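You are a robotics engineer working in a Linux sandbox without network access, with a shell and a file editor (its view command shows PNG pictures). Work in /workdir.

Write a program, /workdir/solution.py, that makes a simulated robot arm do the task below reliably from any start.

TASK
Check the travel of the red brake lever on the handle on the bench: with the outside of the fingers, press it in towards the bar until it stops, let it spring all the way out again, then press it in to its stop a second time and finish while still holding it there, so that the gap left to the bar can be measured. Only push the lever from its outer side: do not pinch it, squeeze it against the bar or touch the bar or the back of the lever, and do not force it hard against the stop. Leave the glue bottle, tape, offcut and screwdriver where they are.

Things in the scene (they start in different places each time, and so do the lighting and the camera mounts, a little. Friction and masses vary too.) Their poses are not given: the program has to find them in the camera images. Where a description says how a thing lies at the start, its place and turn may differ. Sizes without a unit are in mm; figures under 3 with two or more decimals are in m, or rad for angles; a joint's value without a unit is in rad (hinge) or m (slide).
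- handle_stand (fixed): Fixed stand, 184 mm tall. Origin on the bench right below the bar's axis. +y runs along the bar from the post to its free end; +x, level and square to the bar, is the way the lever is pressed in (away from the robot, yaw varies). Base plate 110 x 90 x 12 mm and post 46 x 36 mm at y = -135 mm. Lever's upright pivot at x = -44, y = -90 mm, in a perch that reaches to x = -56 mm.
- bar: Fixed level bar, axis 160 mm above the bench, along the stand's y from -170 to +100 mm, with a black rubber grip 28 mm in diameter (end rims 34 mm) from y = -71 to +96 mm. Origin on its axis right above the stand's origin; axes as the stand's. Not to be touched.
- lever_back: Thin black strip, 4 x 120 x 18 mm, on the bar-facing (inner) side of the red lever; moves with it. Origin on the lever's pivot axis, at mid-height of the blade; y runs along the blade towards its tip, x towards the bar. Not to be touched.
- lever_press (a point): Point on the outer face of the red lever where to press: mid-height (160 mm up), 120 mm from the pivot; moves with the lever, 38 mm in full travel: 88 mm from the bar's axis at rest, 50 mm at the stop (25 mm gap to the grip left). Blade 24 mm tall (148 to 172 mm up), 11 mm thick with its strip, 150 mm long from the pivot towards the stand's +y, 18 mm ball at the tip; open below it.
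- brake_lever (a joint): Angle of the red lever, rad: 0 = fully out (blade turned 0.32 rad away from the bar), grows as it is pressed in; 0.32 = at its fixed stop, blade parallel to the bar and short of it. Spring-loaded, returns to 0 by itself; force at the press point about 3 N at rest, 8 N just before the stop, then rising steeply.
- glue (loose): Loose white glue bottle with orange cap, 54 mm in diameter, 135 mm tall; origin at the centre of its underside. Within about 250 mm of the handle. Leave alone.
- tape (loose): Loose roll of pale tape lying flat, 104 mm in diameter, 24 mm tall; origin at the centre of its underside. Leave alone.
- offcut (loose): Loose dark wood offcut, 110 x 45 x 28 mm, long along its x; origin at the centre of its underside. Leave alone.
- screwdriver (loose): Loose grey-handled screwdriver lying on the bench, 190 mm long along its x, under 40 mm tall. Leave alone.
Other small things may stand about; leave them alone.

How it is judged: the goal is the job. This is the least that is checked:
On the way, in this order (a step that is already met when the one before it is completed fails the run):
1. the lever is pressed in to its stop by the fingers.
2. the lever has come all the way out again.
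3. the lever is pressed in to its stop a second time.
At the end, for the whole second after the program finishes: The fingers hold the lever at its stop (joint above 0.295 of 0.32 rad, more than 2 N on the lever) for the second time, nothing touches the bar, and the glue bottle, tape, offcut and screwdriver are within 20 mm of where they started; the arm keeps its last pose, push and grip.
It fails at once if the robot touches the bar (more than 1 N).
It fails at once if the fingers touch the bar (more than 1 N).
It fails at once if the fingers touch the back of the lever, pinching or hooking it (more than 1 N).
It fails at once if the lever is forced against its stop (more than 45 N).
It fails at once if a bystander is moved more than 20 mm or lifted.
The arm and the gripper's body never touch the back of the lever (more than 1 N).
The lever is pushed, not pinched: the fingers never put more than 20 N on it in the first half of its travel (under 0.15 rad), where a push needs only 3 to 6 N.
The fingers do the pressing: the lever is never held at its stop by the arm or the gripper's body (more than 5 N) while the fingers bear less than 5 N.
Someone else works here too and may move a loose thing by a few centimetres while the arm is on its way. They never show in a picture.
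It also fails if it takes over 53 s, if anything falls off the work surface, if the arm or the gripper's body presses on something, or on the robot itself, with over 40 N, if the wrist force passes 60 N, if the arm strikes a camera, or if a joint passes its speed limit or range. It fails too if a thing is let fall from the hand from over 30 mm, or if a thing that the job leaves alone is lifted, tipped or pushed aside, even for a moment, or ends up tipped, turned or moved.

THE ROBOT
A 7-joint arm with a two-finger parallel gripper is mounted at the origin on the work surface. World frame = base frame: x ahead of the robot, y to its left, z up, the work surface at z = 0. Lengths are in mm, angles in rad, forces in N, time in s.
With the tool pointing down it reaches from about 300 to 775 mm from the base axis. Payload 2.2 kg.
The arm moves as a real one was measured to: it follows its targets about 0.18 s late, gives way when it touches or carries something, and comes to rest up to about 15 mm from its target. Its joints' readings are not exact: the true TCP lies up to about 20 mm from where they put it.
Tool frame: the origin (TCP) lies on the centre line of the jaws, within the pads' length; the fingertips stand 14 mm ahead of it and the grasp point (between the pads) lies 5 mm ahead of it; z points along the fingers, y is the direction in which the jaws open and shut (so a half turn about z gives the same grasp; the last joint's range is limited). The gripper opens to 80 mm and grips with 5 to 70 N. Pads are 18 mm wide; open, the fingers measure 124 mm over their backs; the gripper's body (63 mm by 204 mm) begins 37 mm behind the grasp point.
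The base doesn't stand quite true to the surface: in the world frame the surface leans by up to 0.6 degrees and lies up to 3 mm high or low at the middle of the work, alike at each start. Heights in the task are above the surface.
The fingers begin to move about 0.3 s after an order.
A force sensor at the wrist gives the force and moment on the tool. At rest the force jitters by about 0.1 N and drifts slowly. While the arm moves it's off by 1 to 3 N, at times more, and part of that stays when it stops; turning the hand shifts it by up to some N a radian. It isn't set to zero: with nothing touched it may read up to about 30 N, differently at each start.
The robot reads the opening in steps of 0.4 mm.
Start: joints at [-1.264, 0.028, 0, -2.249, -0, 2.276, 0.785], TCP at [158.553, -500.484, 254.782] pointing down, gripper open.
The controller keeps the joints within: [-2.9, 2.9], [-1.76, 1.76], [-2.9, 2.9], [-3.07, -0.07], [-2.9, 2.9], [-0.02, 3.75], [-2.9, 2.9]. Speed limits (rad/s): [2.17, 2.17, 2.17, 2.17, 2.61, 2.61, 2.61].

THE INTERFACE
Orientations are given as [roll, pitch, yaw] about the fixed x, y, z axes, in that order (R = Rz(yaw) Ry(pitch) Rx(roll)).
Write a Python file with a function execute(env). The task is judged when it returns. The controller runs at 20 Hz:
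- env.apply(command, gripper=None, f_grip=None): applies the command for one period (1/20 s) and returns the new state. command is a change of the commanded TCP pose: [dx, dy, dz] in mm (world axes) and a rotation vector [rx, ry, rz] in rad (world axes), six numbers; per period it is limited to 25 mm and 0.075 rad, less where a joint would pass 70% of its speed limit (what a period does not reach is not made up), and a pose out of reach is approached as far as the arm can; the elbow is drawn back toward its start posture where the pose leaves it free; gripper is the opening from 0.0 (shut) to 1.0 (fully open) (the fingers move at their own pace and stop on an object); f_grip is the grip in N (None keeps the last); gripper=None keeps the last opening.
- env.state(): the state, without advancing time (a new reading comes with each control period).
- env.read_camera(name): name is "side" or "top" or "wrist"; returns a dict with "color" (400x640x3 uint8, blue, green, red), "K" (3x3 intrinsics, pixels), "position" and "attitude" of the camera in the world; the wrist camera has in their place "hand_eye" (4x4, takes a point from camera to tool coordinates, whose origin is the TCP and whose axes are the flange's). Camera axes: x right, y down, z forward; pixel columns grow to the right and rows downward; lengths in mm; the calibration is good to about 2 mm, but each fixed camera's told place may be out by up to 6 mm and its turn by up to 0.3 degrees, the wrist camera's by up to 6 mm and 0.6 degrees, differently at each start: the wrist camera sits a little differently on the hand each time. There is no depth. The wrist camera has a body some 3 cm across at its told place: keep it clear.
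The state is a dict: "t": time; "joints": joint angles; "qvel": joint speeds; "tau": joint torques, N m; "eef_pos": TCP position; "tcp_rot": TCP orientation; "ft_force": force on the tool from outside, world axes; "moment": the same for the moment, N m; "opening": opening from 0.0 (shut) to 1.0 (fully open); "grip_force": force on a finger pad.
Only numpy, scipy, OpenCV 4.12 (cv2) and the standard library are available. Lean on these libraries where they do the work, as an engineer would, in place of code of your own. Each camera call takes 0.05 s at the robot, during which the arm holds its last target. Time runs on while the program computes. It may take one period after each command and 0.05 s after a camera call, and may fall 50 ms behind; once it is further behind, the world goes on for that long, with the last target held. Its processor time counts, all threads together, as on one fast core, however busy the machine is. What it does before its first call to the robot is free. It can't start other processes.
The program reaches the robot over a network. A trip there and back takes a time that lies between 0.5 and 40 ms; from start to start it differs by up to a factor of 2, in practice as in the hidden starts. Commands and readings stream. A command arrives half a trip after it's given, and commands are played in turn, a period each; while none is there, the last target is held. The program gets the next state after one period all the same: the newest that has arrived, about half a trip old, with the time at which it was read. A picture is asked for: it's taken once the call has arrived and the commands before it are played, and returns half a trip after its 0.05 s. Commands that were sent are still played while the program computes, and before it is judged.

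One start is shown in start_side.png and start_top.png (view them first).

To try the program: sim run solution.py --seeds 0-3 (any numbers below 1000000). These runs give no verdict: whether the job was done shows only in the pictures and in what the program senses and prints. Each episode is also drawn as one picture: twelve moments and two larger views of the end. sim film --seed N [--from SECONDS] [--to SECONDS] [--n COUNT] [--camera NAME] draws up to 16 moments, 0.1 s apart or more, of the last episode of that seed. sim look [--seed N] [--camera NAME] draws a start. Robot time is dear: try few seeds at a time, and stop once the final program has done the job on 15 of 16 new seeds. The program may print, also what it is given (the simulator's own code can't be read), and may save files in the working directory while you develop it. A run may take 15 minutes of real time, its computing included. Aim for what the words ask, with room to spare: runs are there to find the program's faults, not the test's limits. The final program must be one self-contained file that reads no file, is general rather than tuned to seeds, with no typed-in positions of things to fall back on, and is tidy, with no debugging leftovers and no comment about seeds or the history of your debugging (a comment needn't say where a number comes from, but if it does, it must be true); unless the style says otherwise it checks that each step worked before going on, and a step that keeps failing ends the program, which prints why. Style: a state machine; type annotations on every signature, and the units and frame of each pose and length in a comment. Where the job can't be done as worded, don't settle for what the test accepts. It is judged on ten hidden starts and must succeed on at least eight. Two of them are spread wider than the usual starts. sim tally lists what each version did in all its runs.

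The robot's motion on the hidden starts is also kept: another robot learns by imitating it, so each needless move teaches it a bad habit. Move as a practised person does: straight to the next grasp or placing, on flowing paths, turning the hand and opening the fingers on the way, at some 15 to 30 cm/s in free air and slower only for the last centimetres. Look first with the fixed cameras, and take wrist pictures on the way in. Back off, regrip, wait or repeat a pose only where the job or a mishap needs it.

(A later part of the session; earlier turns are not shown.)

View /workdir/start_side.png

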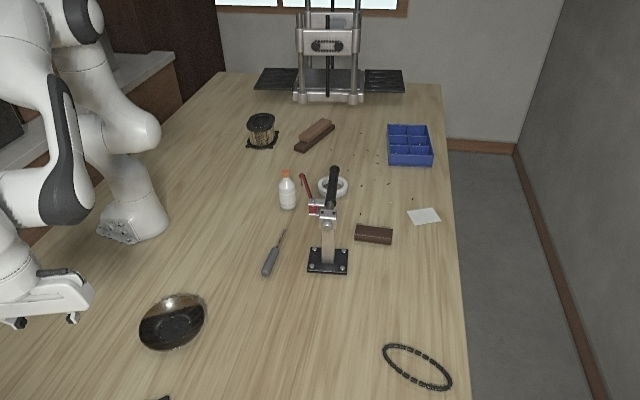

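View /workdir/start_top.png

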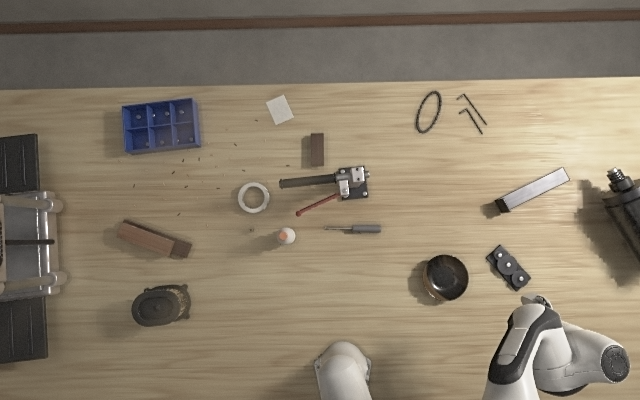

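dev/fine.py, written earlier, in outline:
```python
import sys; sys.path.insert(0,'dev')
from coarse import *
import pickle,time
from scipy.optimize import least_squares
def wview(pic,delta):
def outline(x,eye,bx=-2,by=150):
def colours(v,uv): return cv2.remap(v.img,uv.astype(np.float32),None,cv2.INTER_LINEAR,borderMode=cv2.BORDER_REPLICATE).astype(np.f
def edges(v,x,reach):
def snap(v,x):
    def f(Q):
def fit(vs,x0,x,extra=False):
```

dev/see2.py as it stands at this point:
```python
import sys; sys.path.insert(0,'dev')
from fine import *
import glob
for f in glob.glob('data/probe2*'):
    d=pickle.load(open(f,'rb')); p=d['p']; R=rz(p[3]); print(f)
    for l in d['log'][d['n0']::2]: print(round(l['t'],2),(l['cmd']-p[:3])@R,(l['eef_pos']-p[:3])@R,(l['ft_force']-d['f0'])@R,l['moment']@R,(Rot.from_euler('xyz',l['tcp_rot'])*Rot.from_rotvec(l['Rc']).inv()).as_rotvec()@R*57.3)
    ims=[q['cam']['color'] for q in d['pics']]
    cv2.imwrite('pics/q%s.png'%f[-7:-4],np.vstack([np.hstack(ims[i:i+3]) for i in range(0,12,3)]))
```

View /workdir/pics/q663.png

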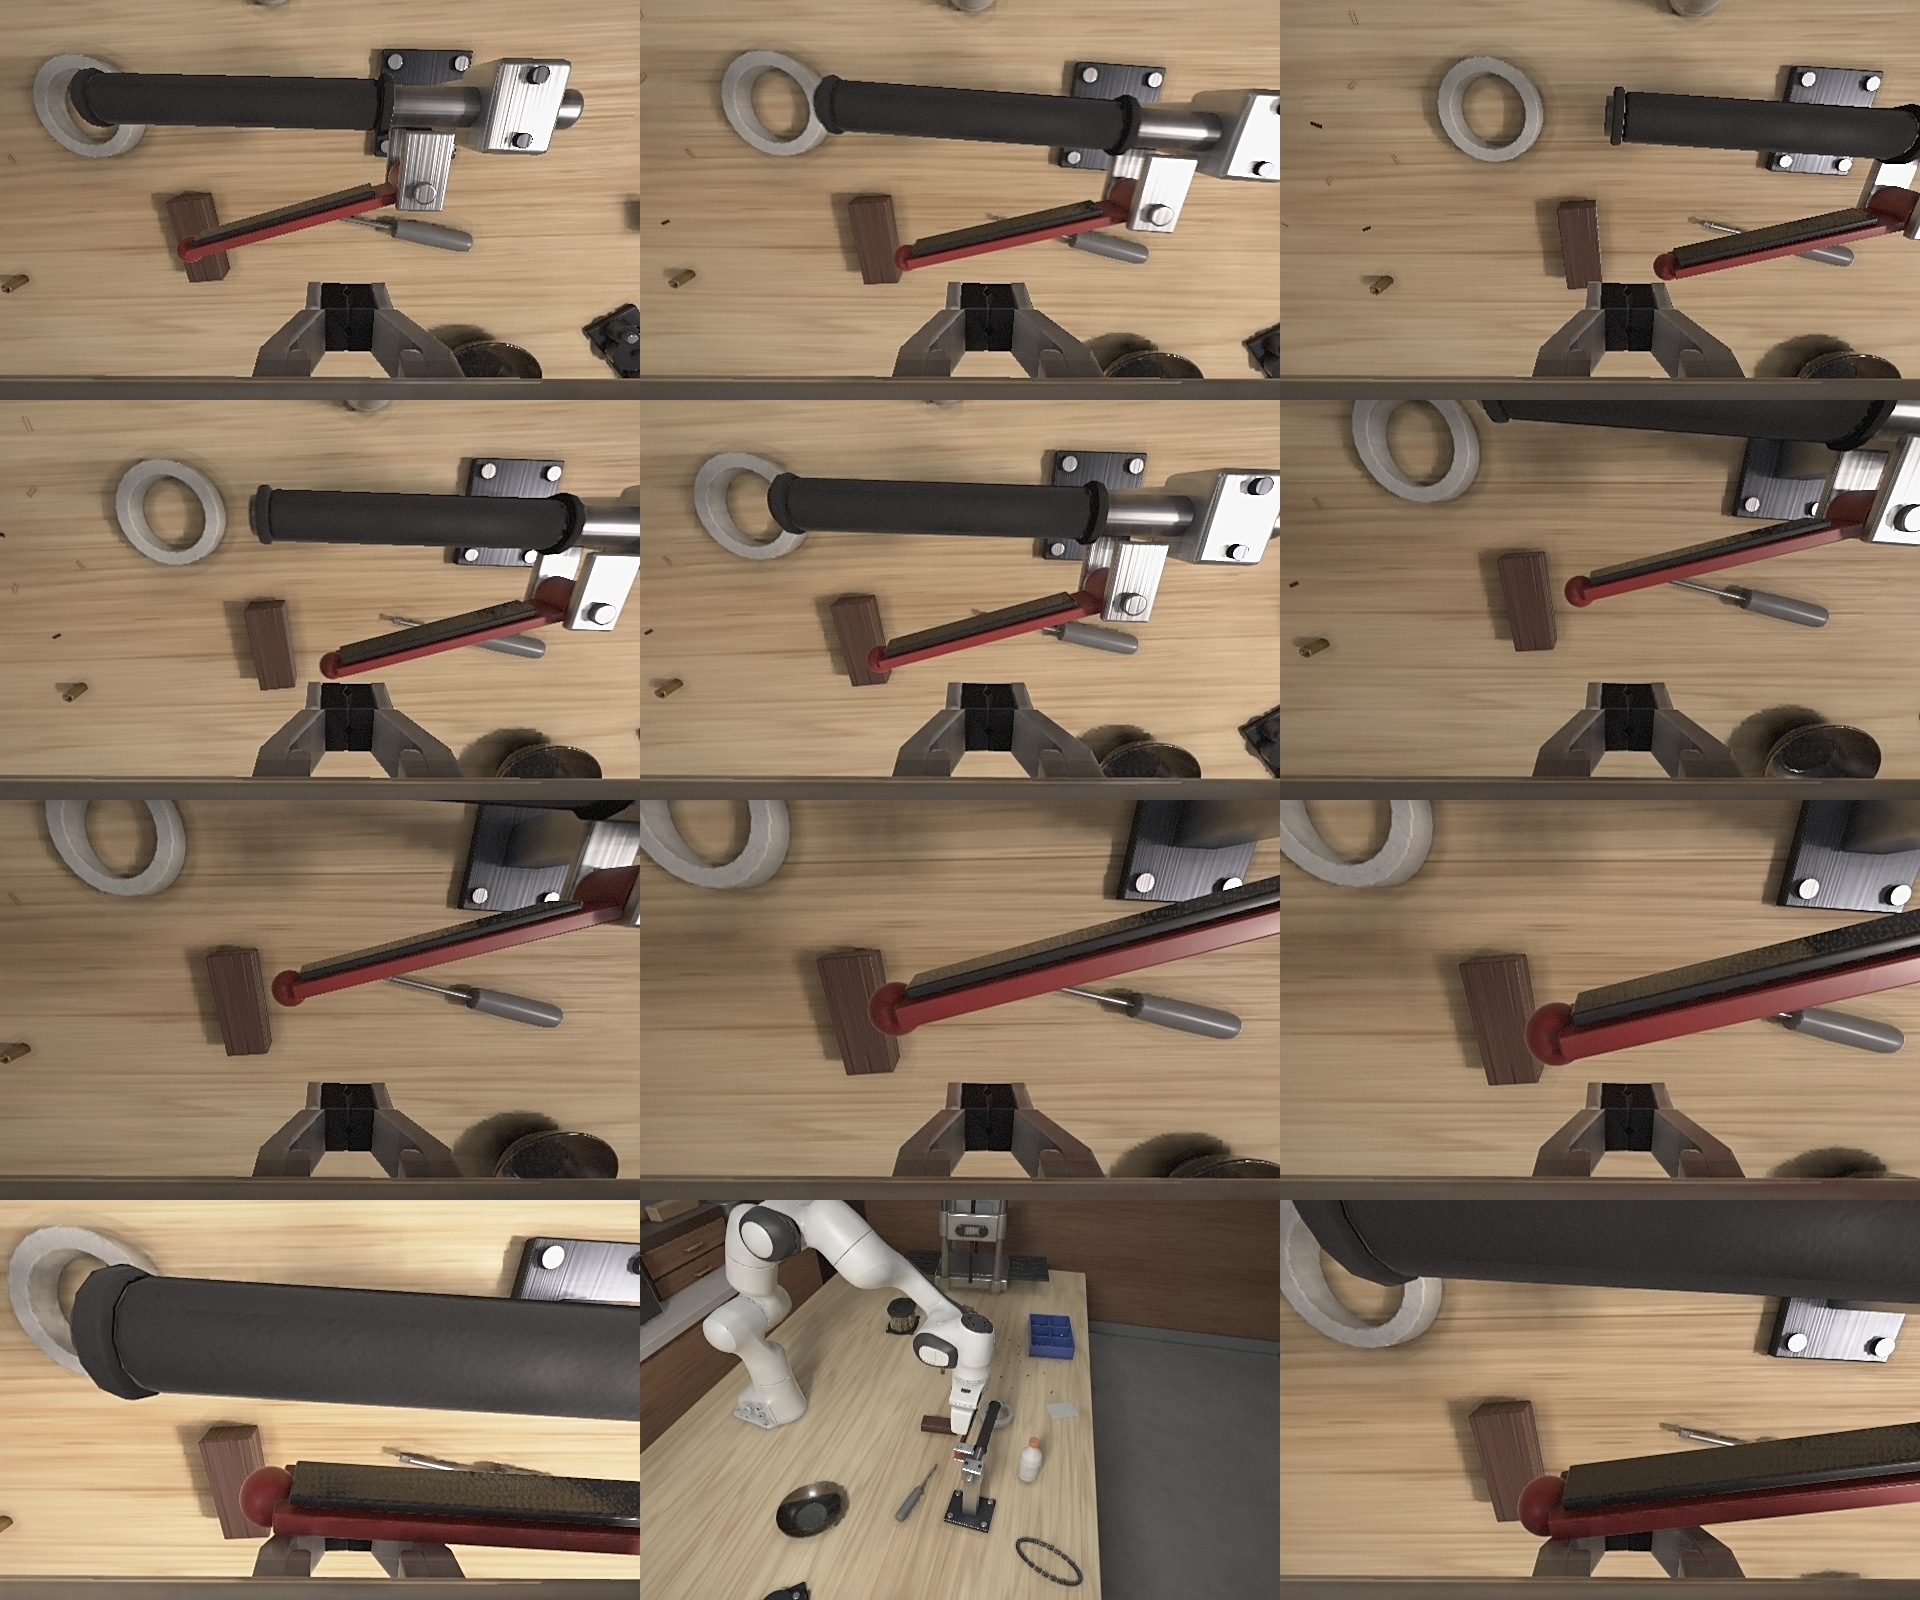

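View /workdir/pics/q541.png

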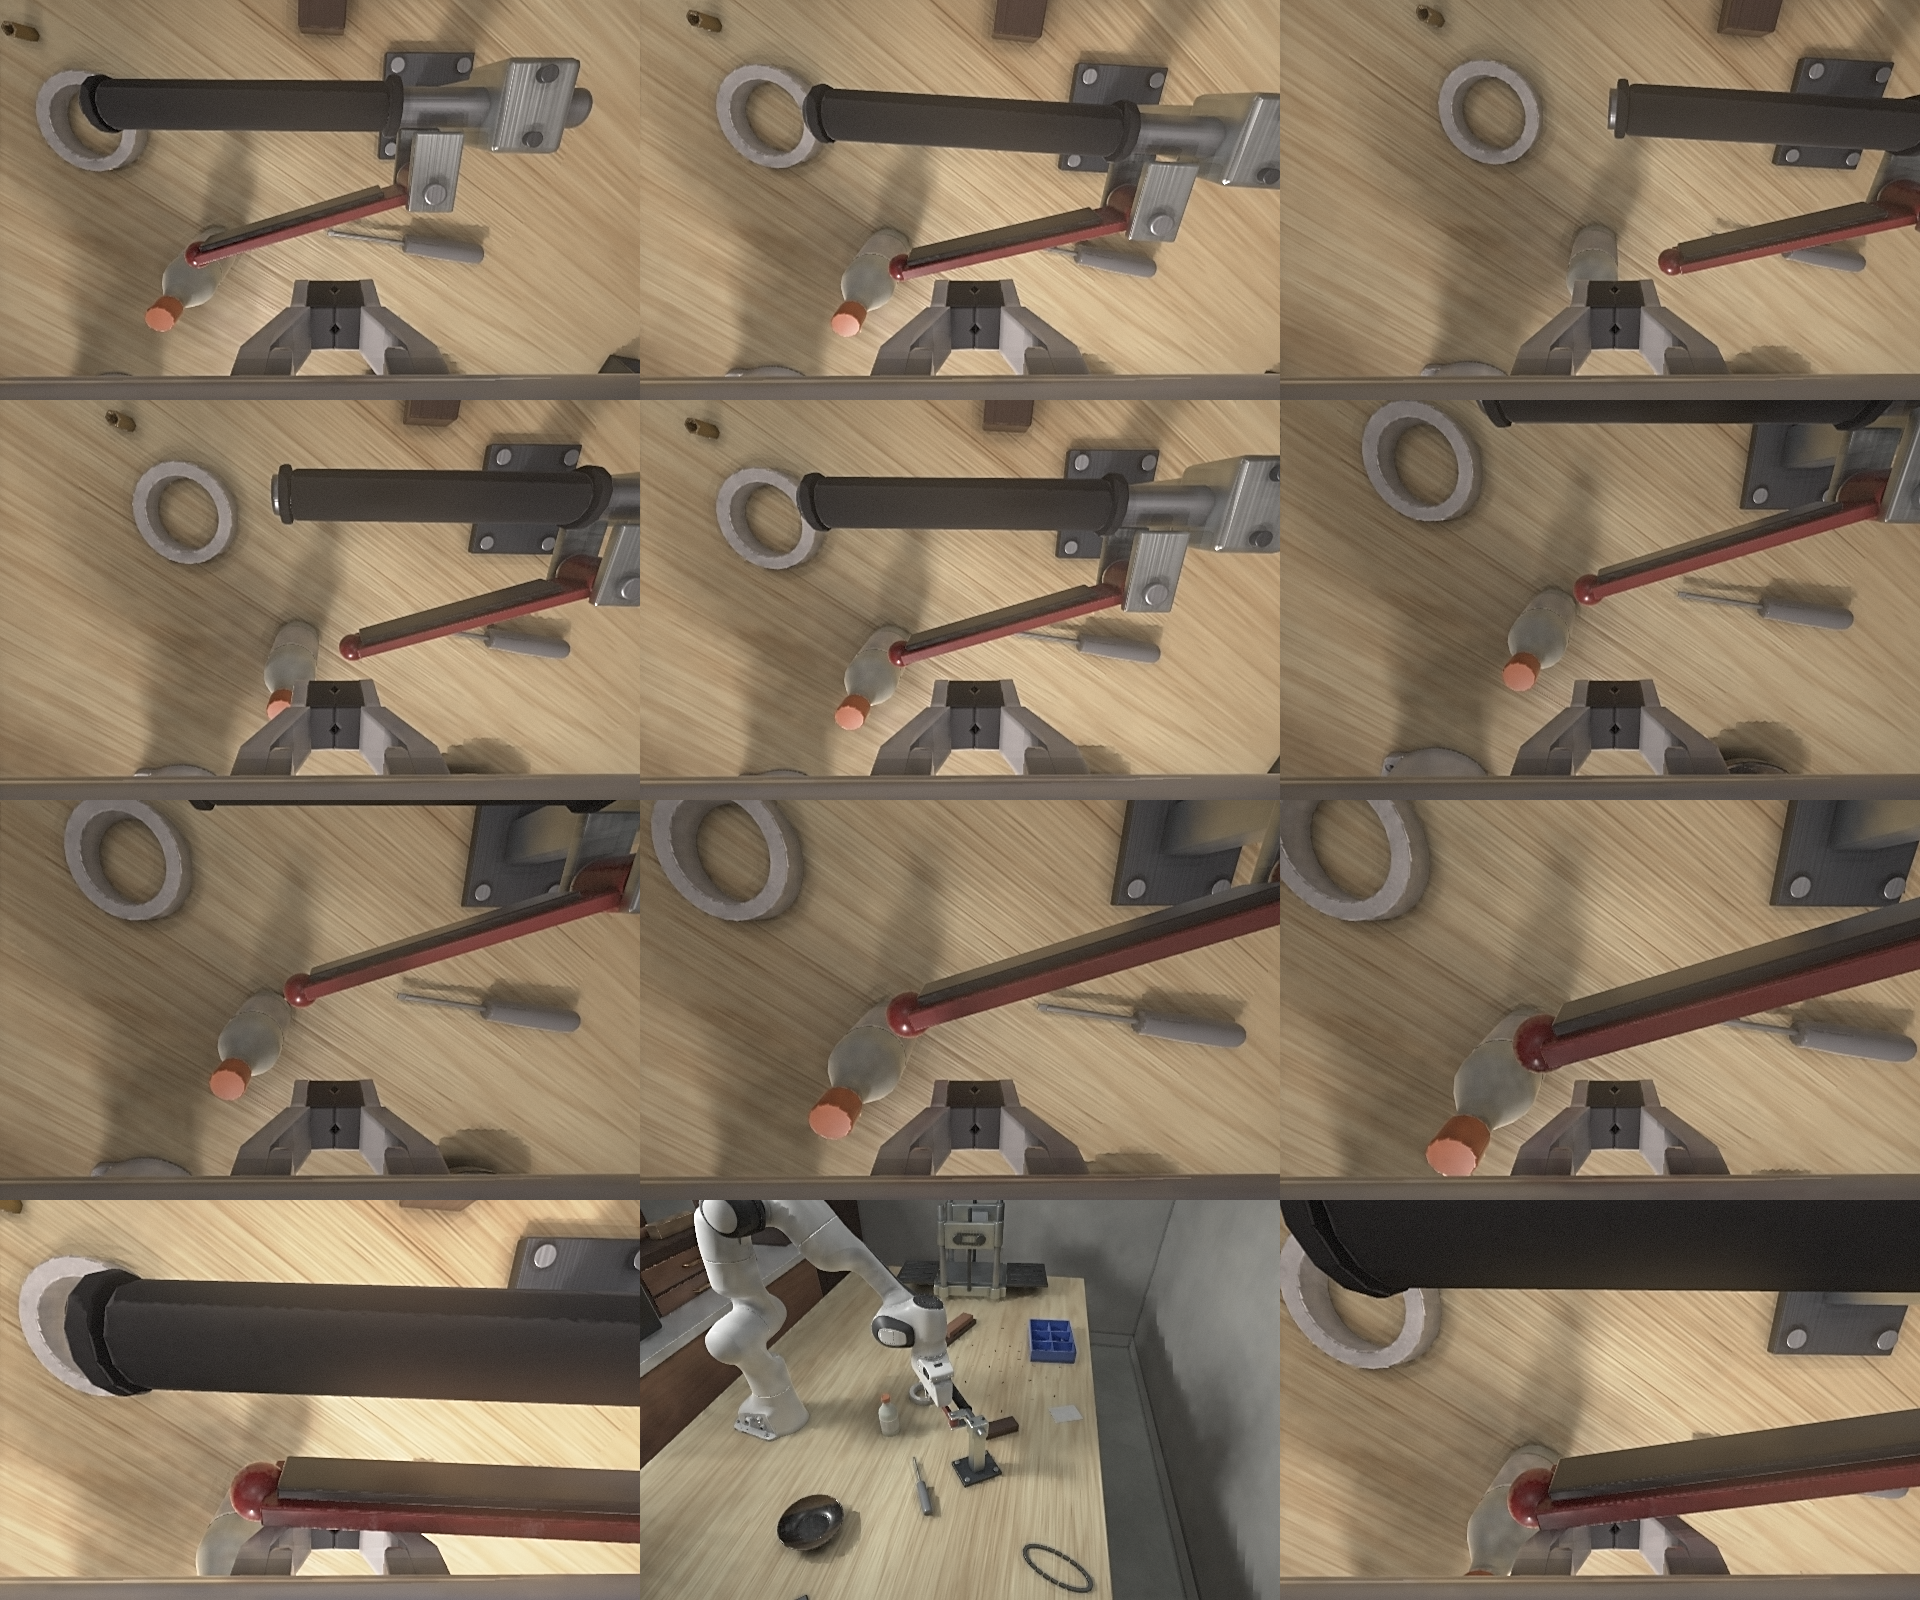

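```bash
cd /workdir; cat > dev/cal.py <<'E'
import sys; sys.path.insert(0,'dev')
import fine
from fine import *
import glob
o0=fine.outline
for f in glob.glob('data/probe2*'):
    d=pickle.load(open(f,'rb')); x0=np.r_[d['p'],0]; print(f,x0)
    for i,pic in enumerate(d['pics']):
        if pic['name']!='wrist': continue
        v=wview(pic,.05); x=x0.copy(); x[4]={9:.32,11:.17}.get(i,0); x=snap(v,x)[0]; g=np.array([0,150.,9]); 
        th=x[4]
        def out(y,eye):
            P,N=o0(y[:5],eye,y[5],y[6]); P[:20]+=(y[7]-9)*N[:20]; return P,N
        y=np.r_[x,g]; y0=y.copy()
        for reach in(14,10,5,4):
            fine.outline=lambda a,e: out(y,e); q,n,ok,m=edges(v,x,reach); fine.outline=o0
            r=least_squares(lambda y:np.r_[((v.project(out(y,v.p)[0])-q)*n).sum(1)[ok],(y-y0)/[30,30,30,.1,.1,3,.01,1]],y,loss='soft_l1',f_scale=.5); y=r.x
        mv=(pic['s1']['eef_pos']-pic['s0']['eef_pos'])@rz(x0[3]); dt=pic['s1']['t']-pic['s0']['t']
        print(i,(y[:3]-x0[:3])@rz(x0[3]),'yaw %.3f th %.3f'%(y[3]-x0[3],y[4]),y[5:],'res %.2f'%np.median(abs(r.fun)),ok[:20].sum(),ok[20:40].sum(),ok[40:52].sum(),ok[52:].sum(),'v',mv/dt,round(dt,3))
E
python3 dev/cal.py
```

```text
data/probe2_663.pkl [ 651.41 -103.82  153.89   -0.07    0.  ]
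0 [ 6.62 -8.22 12.1 ] yaw 0.003 th 0.005 [ -3.49 150.     8.64] res 0.20 20 20 12 12 v [ 1.23 -0.91 -1.28] 0.067
1 [ 7.67 -6.84 14.31] yaw 0.005 th 0.011 [ -3.99 150.     8.35] res 0.18 20 20 12 12 v [ 14.03 175.93  -0.31] 0.067
2 [ -6.   -15.23 -10.17] yaw -0.028 th -0.016 [ -2.09 150.     9.82] res 0.11 20 20 0 10 v [-0.11  1.86 -1.15] 0.067
3 [ -2.21 -17.   -18.3 ] yaw -0.139 th -0.129 [ -2.02 150.     9.9 ] res 0.19 20 20 2 10 v [  -3.3  -148.03   -2.65] 0.075
4 [ -1.98  -4.12 -15.22] yaw -0.109 th -0.102 [ -2.99 150.     9.39] res 0.11 20 20 1 10 v [ 0.08  0.38 -0.09] 0.067
5 [  2.36  -7.92 -22.81] yaw -0.094 th -0.093 [ -1.87 150.    10.23] res 0.12 20 20 0 5 v [-0.95  0.28 -1.84] 0.067
6 [-1.99 -1.19 -2.66] yaw 0.040 th 0.038 [ -2.59 150.     9.27] res 0.09 20 20 0 3 v [-21.76 -12.53 -92.93] 0.067
7 [-0.37 -0.71 -1.58] yaw 0.000 th -0.000 [ -2.16 150.    10.03] res 0.08 20 20 0 0 v [0.45 0.87 0.08] 0.067
8 [-1.87 -2.03  0.07] yaw -0.001 th 0.003 [ -1.78 150.    10.23] res 0.16 20 16 0 0 v [ 0.43 -1.04  0.57] 0.067
9 [-19.58  -0.67 -15.06] yaw -0.044 th 0.282 [  2.76 150.    11.92] res 0.22 20 20 0 5 v [-0.62 -0.06 -0.89] 0.067
11 [-9.27 -1.38 -0.48] yaw 0.004 th 0.131 [ -0.91 150.    10.19] res 0.23 19 20 0 7 v [ 0.45 -0.74  0.45] 0.067
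data/probe2_541.pkl [540.93  28.24 157.16   0.64   0.  ]
0 [ 2.86 -7.31  9.83] yaw -0.014 th 0.001 [ -3.79 150.     8.65] res 0.24 20 20 12 12 v [ 0.82  0.39 -0.07] 0.058
1 [ 4.18 -6.83 11.2 ] yaw -0.015 th 0.003 [ -3.94 150.     8.42] res 0.20 20 20 12 12 v [ 10.22 167.41   0.23] 0.067
2 [ 6.83 -5.54 12.3 ] yaw -0.016 th 0.002 [ -3.73 150.     8.5 ] res 0.26 20 20 12 12 v [0.48 1.24 1.05] 0.067
3 [ 6.06 -5.86 11.57] yaw -0.019 th 0.001 [ -4.03 150.     8.25] res 0.18 20 20 10 8 v [ -16.03 -119.82   12.27] 0.067
4 [ 4.42 -6.38 11.15] yaw -0.014 th 0.001 [ -3.91 150.     8.41] res 0.20 20 20 12 12 v [-0.99 -1.21  0.09] 0.058
5 [-0.18 -3.01 -0.29] yaw 0.002 th 0.015 [ -3.14 150.     8.92] res 0.10 20 20 0 5 v [-0.83  0.06 -1.14] 0.067
6 [-1.97 -1.05  4.22] yaw 0.041 th 0.053 [ -3.38 150.     8.66] res 0.10 20 20 0 4 v [ -8.03 -15.33 -73.54] 0.067
7 [-4.28  0.85 -1.7 ] yaw 0.029 th 0.040 [ -2.61 150.     9.48] res 0.18 20 20 0 5 v [ 0.22  0.64 -0.27] 0.067
8 [-1.77 -1.08  0.67] yaw -0.009 th 0.008 [ -2.29 150.     9.52] res 0.16 20 17 0 0 v [ 0.25  0.39 -0.54] 0.058
9 [ 3.65 -1.33  8.39] yaw 0.042 th 0.331 [ -1.23 150.     9.03] res 0.39 20 9 2 5 v [ 0.19 -0.01 -0.01] 0.067
11 [-10.77  -0.75  -6.83] yaw -0.037 th 0.126 [ -0.8  150.    10.95] res 0.32 19 20 0 11 v [ 0.37  0.36 -0.12] 0.067
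```

```bash
cd /workdir; cat > dev/cal.py <<'E'
import sys; sys.path.insert(0,'dev')
import fine
from fine import *
import glob
o0=fine.outline
def out(y,eye):
    P,N=o0(y[:5],eye,y[5],y[6]); P[:20]+=(y[7]-9)*N[:20]; return P,N
D=[]
for f in sorted(glob.glob('data/probe2*')):
    d=pickle.load(open(f,'rb')); x0=np.r_[d['p'],0]; x0[:3]+=rz(x0[3])@[4,-7,11]; print(f,x0); obs=[];ims=[]
    for i,pic in enumerate(d['pics']):
        if pic['name']!='wrist': continue
        v=wview(pic,.05); x=x0.copy(); x[4]={9:.32,11:.14}.get(i,0); x=snap(v,x)[0] if i>8 else x
        y=np.r_[x,-3,150,8.7]; y0=y.copy()
        for reach in(25,14,10,5,4):
            fine.outline=lambda a,e: out(y,e); q,n,ok,m=edges(v,x,reach); fine.outline=o0
            r=least_squares(lambda y:np.r_[((v.project(out(y,v.p)[0])-q)*n).sum(1)[ok],(y-y0)/[30,30,10,.03,.1,3,.01,1]],y,loss='soft_l1',f_scale=.5); y=r.x
        print(i,(y[:3]-x0[:3])@rz(x0[3]),'yaw %.3f th %.3f'%(y[3]-x0[3],y[4]),y[5:],'res %.2f'%np.median(abs(r.fun)),ok[:20].sum(),ok[20:40].sum(),ok[40:52].sum(),ok[52:].sum())
        obs.append((i,pic,q,n,ok)); m=v.img.copy()
        for u in q[ok]: cv2.circle(m,tuple(np.round(u).astype(int)),1,(0,255,0),-1)
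        ims.append(m)
    ims.append(0*m); cv2.imwrite('pics/q%s.png'%f[-7:-4],np.vstack([np.hstack(ims[i:i+3]) for i in range(0,12,3)]))
    for k1free in(0,1):
      def res(z,split=False):
        R=[]
        for i,pic,q,n,ok in obs:
            if i>8: continue
            v=wview(pic,z[7]); v.R=v.R@Rot.from_rotvec(z[9:12]).as_matrix()
            c=(v.project(out(np.r_[z[:4],0,z[4:7]],v.p)[0])-v.K[:2,2]); c=c*(1+z[12]+z[8]*(c**2).sum(1)[:,None]/280**2)+v.K[:2,2]
            R.append(((c-q)*n).sum(1)[ok])
        if split: return R
        return np.r_[np.concatenate(R),z[8]/(1 if k1free else 1e-5),z[9:12]/.01,z[12]/(.01 if k1free else 1e-5)]
      r=least_squares(res,np.r_[x0[:4],-3,150,9,.05,0,0,0,0,0],loss='soft_l1',f_scale=.5,x_scale='jac'); z=r.x
      print('bundle',(z[:3]-d['p'][:3])@rz(x0[3]),z[4:7],'delta %.3f k1 %.3f f %.4f'%(z[7],z[8],z[12]),z[9:12]*57.3,np.array([np.mean(abs(a)) for a in res(z,True)]))
E
python3 dev/cal.py
```

View /workdir/pics/q663.png

```text
data/probe2_541.pkl [548.31  24.99 168.16   0.64   0.  ]
0 [-1.15 -0.19 -1.13] yaw -0.014 th 0.001 [ -3.78 150.     8.58] res 0.18 20 20 12 12
1 [0.19 0.22 0.3 ] yaw -0.015 th 0.004 [ -4.06 150.     8.35] res 0.19 20 20 12 12
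2 [2.84 1.47 1.32] yaw -0.016 th 0.002 [ -3.66 150.     8.51] res 0.24 20 20 12 12
3 [2.1  1.23 0.49] yaw -0.018 th -0.000 [ -3.96 150.     8.28] res 0.17 20 20 11 8
4 [0.42 0.64 0.17] yaw -0.014 th 0.002 [ -3.94 150.     8.43] res 0.16 20 20 12 12
5 [1.39 2.83 3.45] yaw -0.004 th 0.009 [ -3.71 150.     8.14] res 0.12 20 20 0 12
6 [1.23 3.3  2.99] yaw -0.004 th 0.010 [ -3.85 150.     8.04] res 0.07 20 20 0 12
7 [-0.37  3.99 -0.83] yaw -0.001 th 0.013 [ -3.6  150.     8.55] res 0.12 20 20 0 0
8 [0.96 3.78 1.26] yaw -0.001 th 0.014 [ -3.66 150.     8.27] res 0.20 20 14 0 0
9 [ 1.36  2.48 -0.98] yaw -0.019 th 0.319 [ -3.44 150.     8.84] res 0.49 20 17 10 10
11 [2.19 2.52 1.79] yaw -0.007 th 0.150 [ -4.17 150.     8.49] res 0.17 19 15 0 10
bundle [ 4.96 -5.05 10.25] [ -3.68 151.64   8.41] delta 0.047 k1 0.000 f -0.0000 [ 0.3  -1.29  1.3 ] [0.49 0.61 0.81 0.38 0.33 0.69 0.71 0.5  0.53]
bundle [ 6.11 -6.12 12.43] [ -3.75 152.02   8.41] delta 0.048 k1 0.010 f -0.0201 [ 0.46 -1.1   1.29] [0.5  0.57 0.72 0.39 0.35 0.56 0.33 0.75 0.5 ]
data/probe2_663.pkl [ 654.89 -111.1   164.89   -0.07    0.  ]
0 [ 2.6  -1.11  1.16] yaw 0.003 th 0.004 [ -3.49 150.     8.58] res 0.12 19 20 12 12
1 [3.68 0.26 3.33] yaw 0.005 th 0.011 [ -3.98 150.     8.31] res 0.18 20 20 12 12
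2 [4.88 1.82 5.08] yaw 0.003 th 0.011 [ -3.67 150.     8.51] res 0.18 20 20 12 12
3 [4.32 0.49 4.68] yaw 0.005 th 0.012 [ -3.86 150.     8.31] res 0.23 20 20 11 11
4 [3.33 0.23 3.33] yaw 0.006 th 0.009 [ -4.26 150.     8.01] res 0.19 20 20 12 12
5 [3.8  2.38 6.21] yaw 0.011 th 0.011 [ -3.7  150.     8.06] res 0.13 20 20 0 11
6 [3.55 2.68 5.52] yaw 0.007 th 0.008 [ -3.55 150.     8.19] res 0.12 20 20 0 3
7 [ 0.86  5.5  -1.33] yaw 0.000 th -0.003 [ -7.75 150.     4.59] res 0.10 11 18 0 0
8 [1.26 3.65 0.88] yaw -0.000 th 0.004 [ -3.22 150.     8.91] res 0.14 20 14 0 0
9 [2.87 3.26 2.88] yaw 0.000 th 0.323 [ -3.25 150.     8.44] res 0.30 20 17 9 10
11 [-0.2   5.7   7.88] yaw 0.081 th 0.210 [ -4.85 150.     7.87] res 0.28 19 14 0 7
bundle [ 5.04 -2.37 13.34] [ -3.72 150.92   8.46] delta 0.051 k1 -0.000 f 0.0000 [-0.72 -1.72  0.58] [0.4  0.26 0.6  0.29 0.43 0.49 0.51 4.47 1.05]
bundle [ 4.13 -1.78 11.91] [ -3.74 150.6    8.45] delta 0.051 k1 -0.005 f 0.0126 [-0.84 -1.82  0.6 ] [0.41 0.28 0.64 0.28 0.43 0.57 0.65 4.09 0.91]
```

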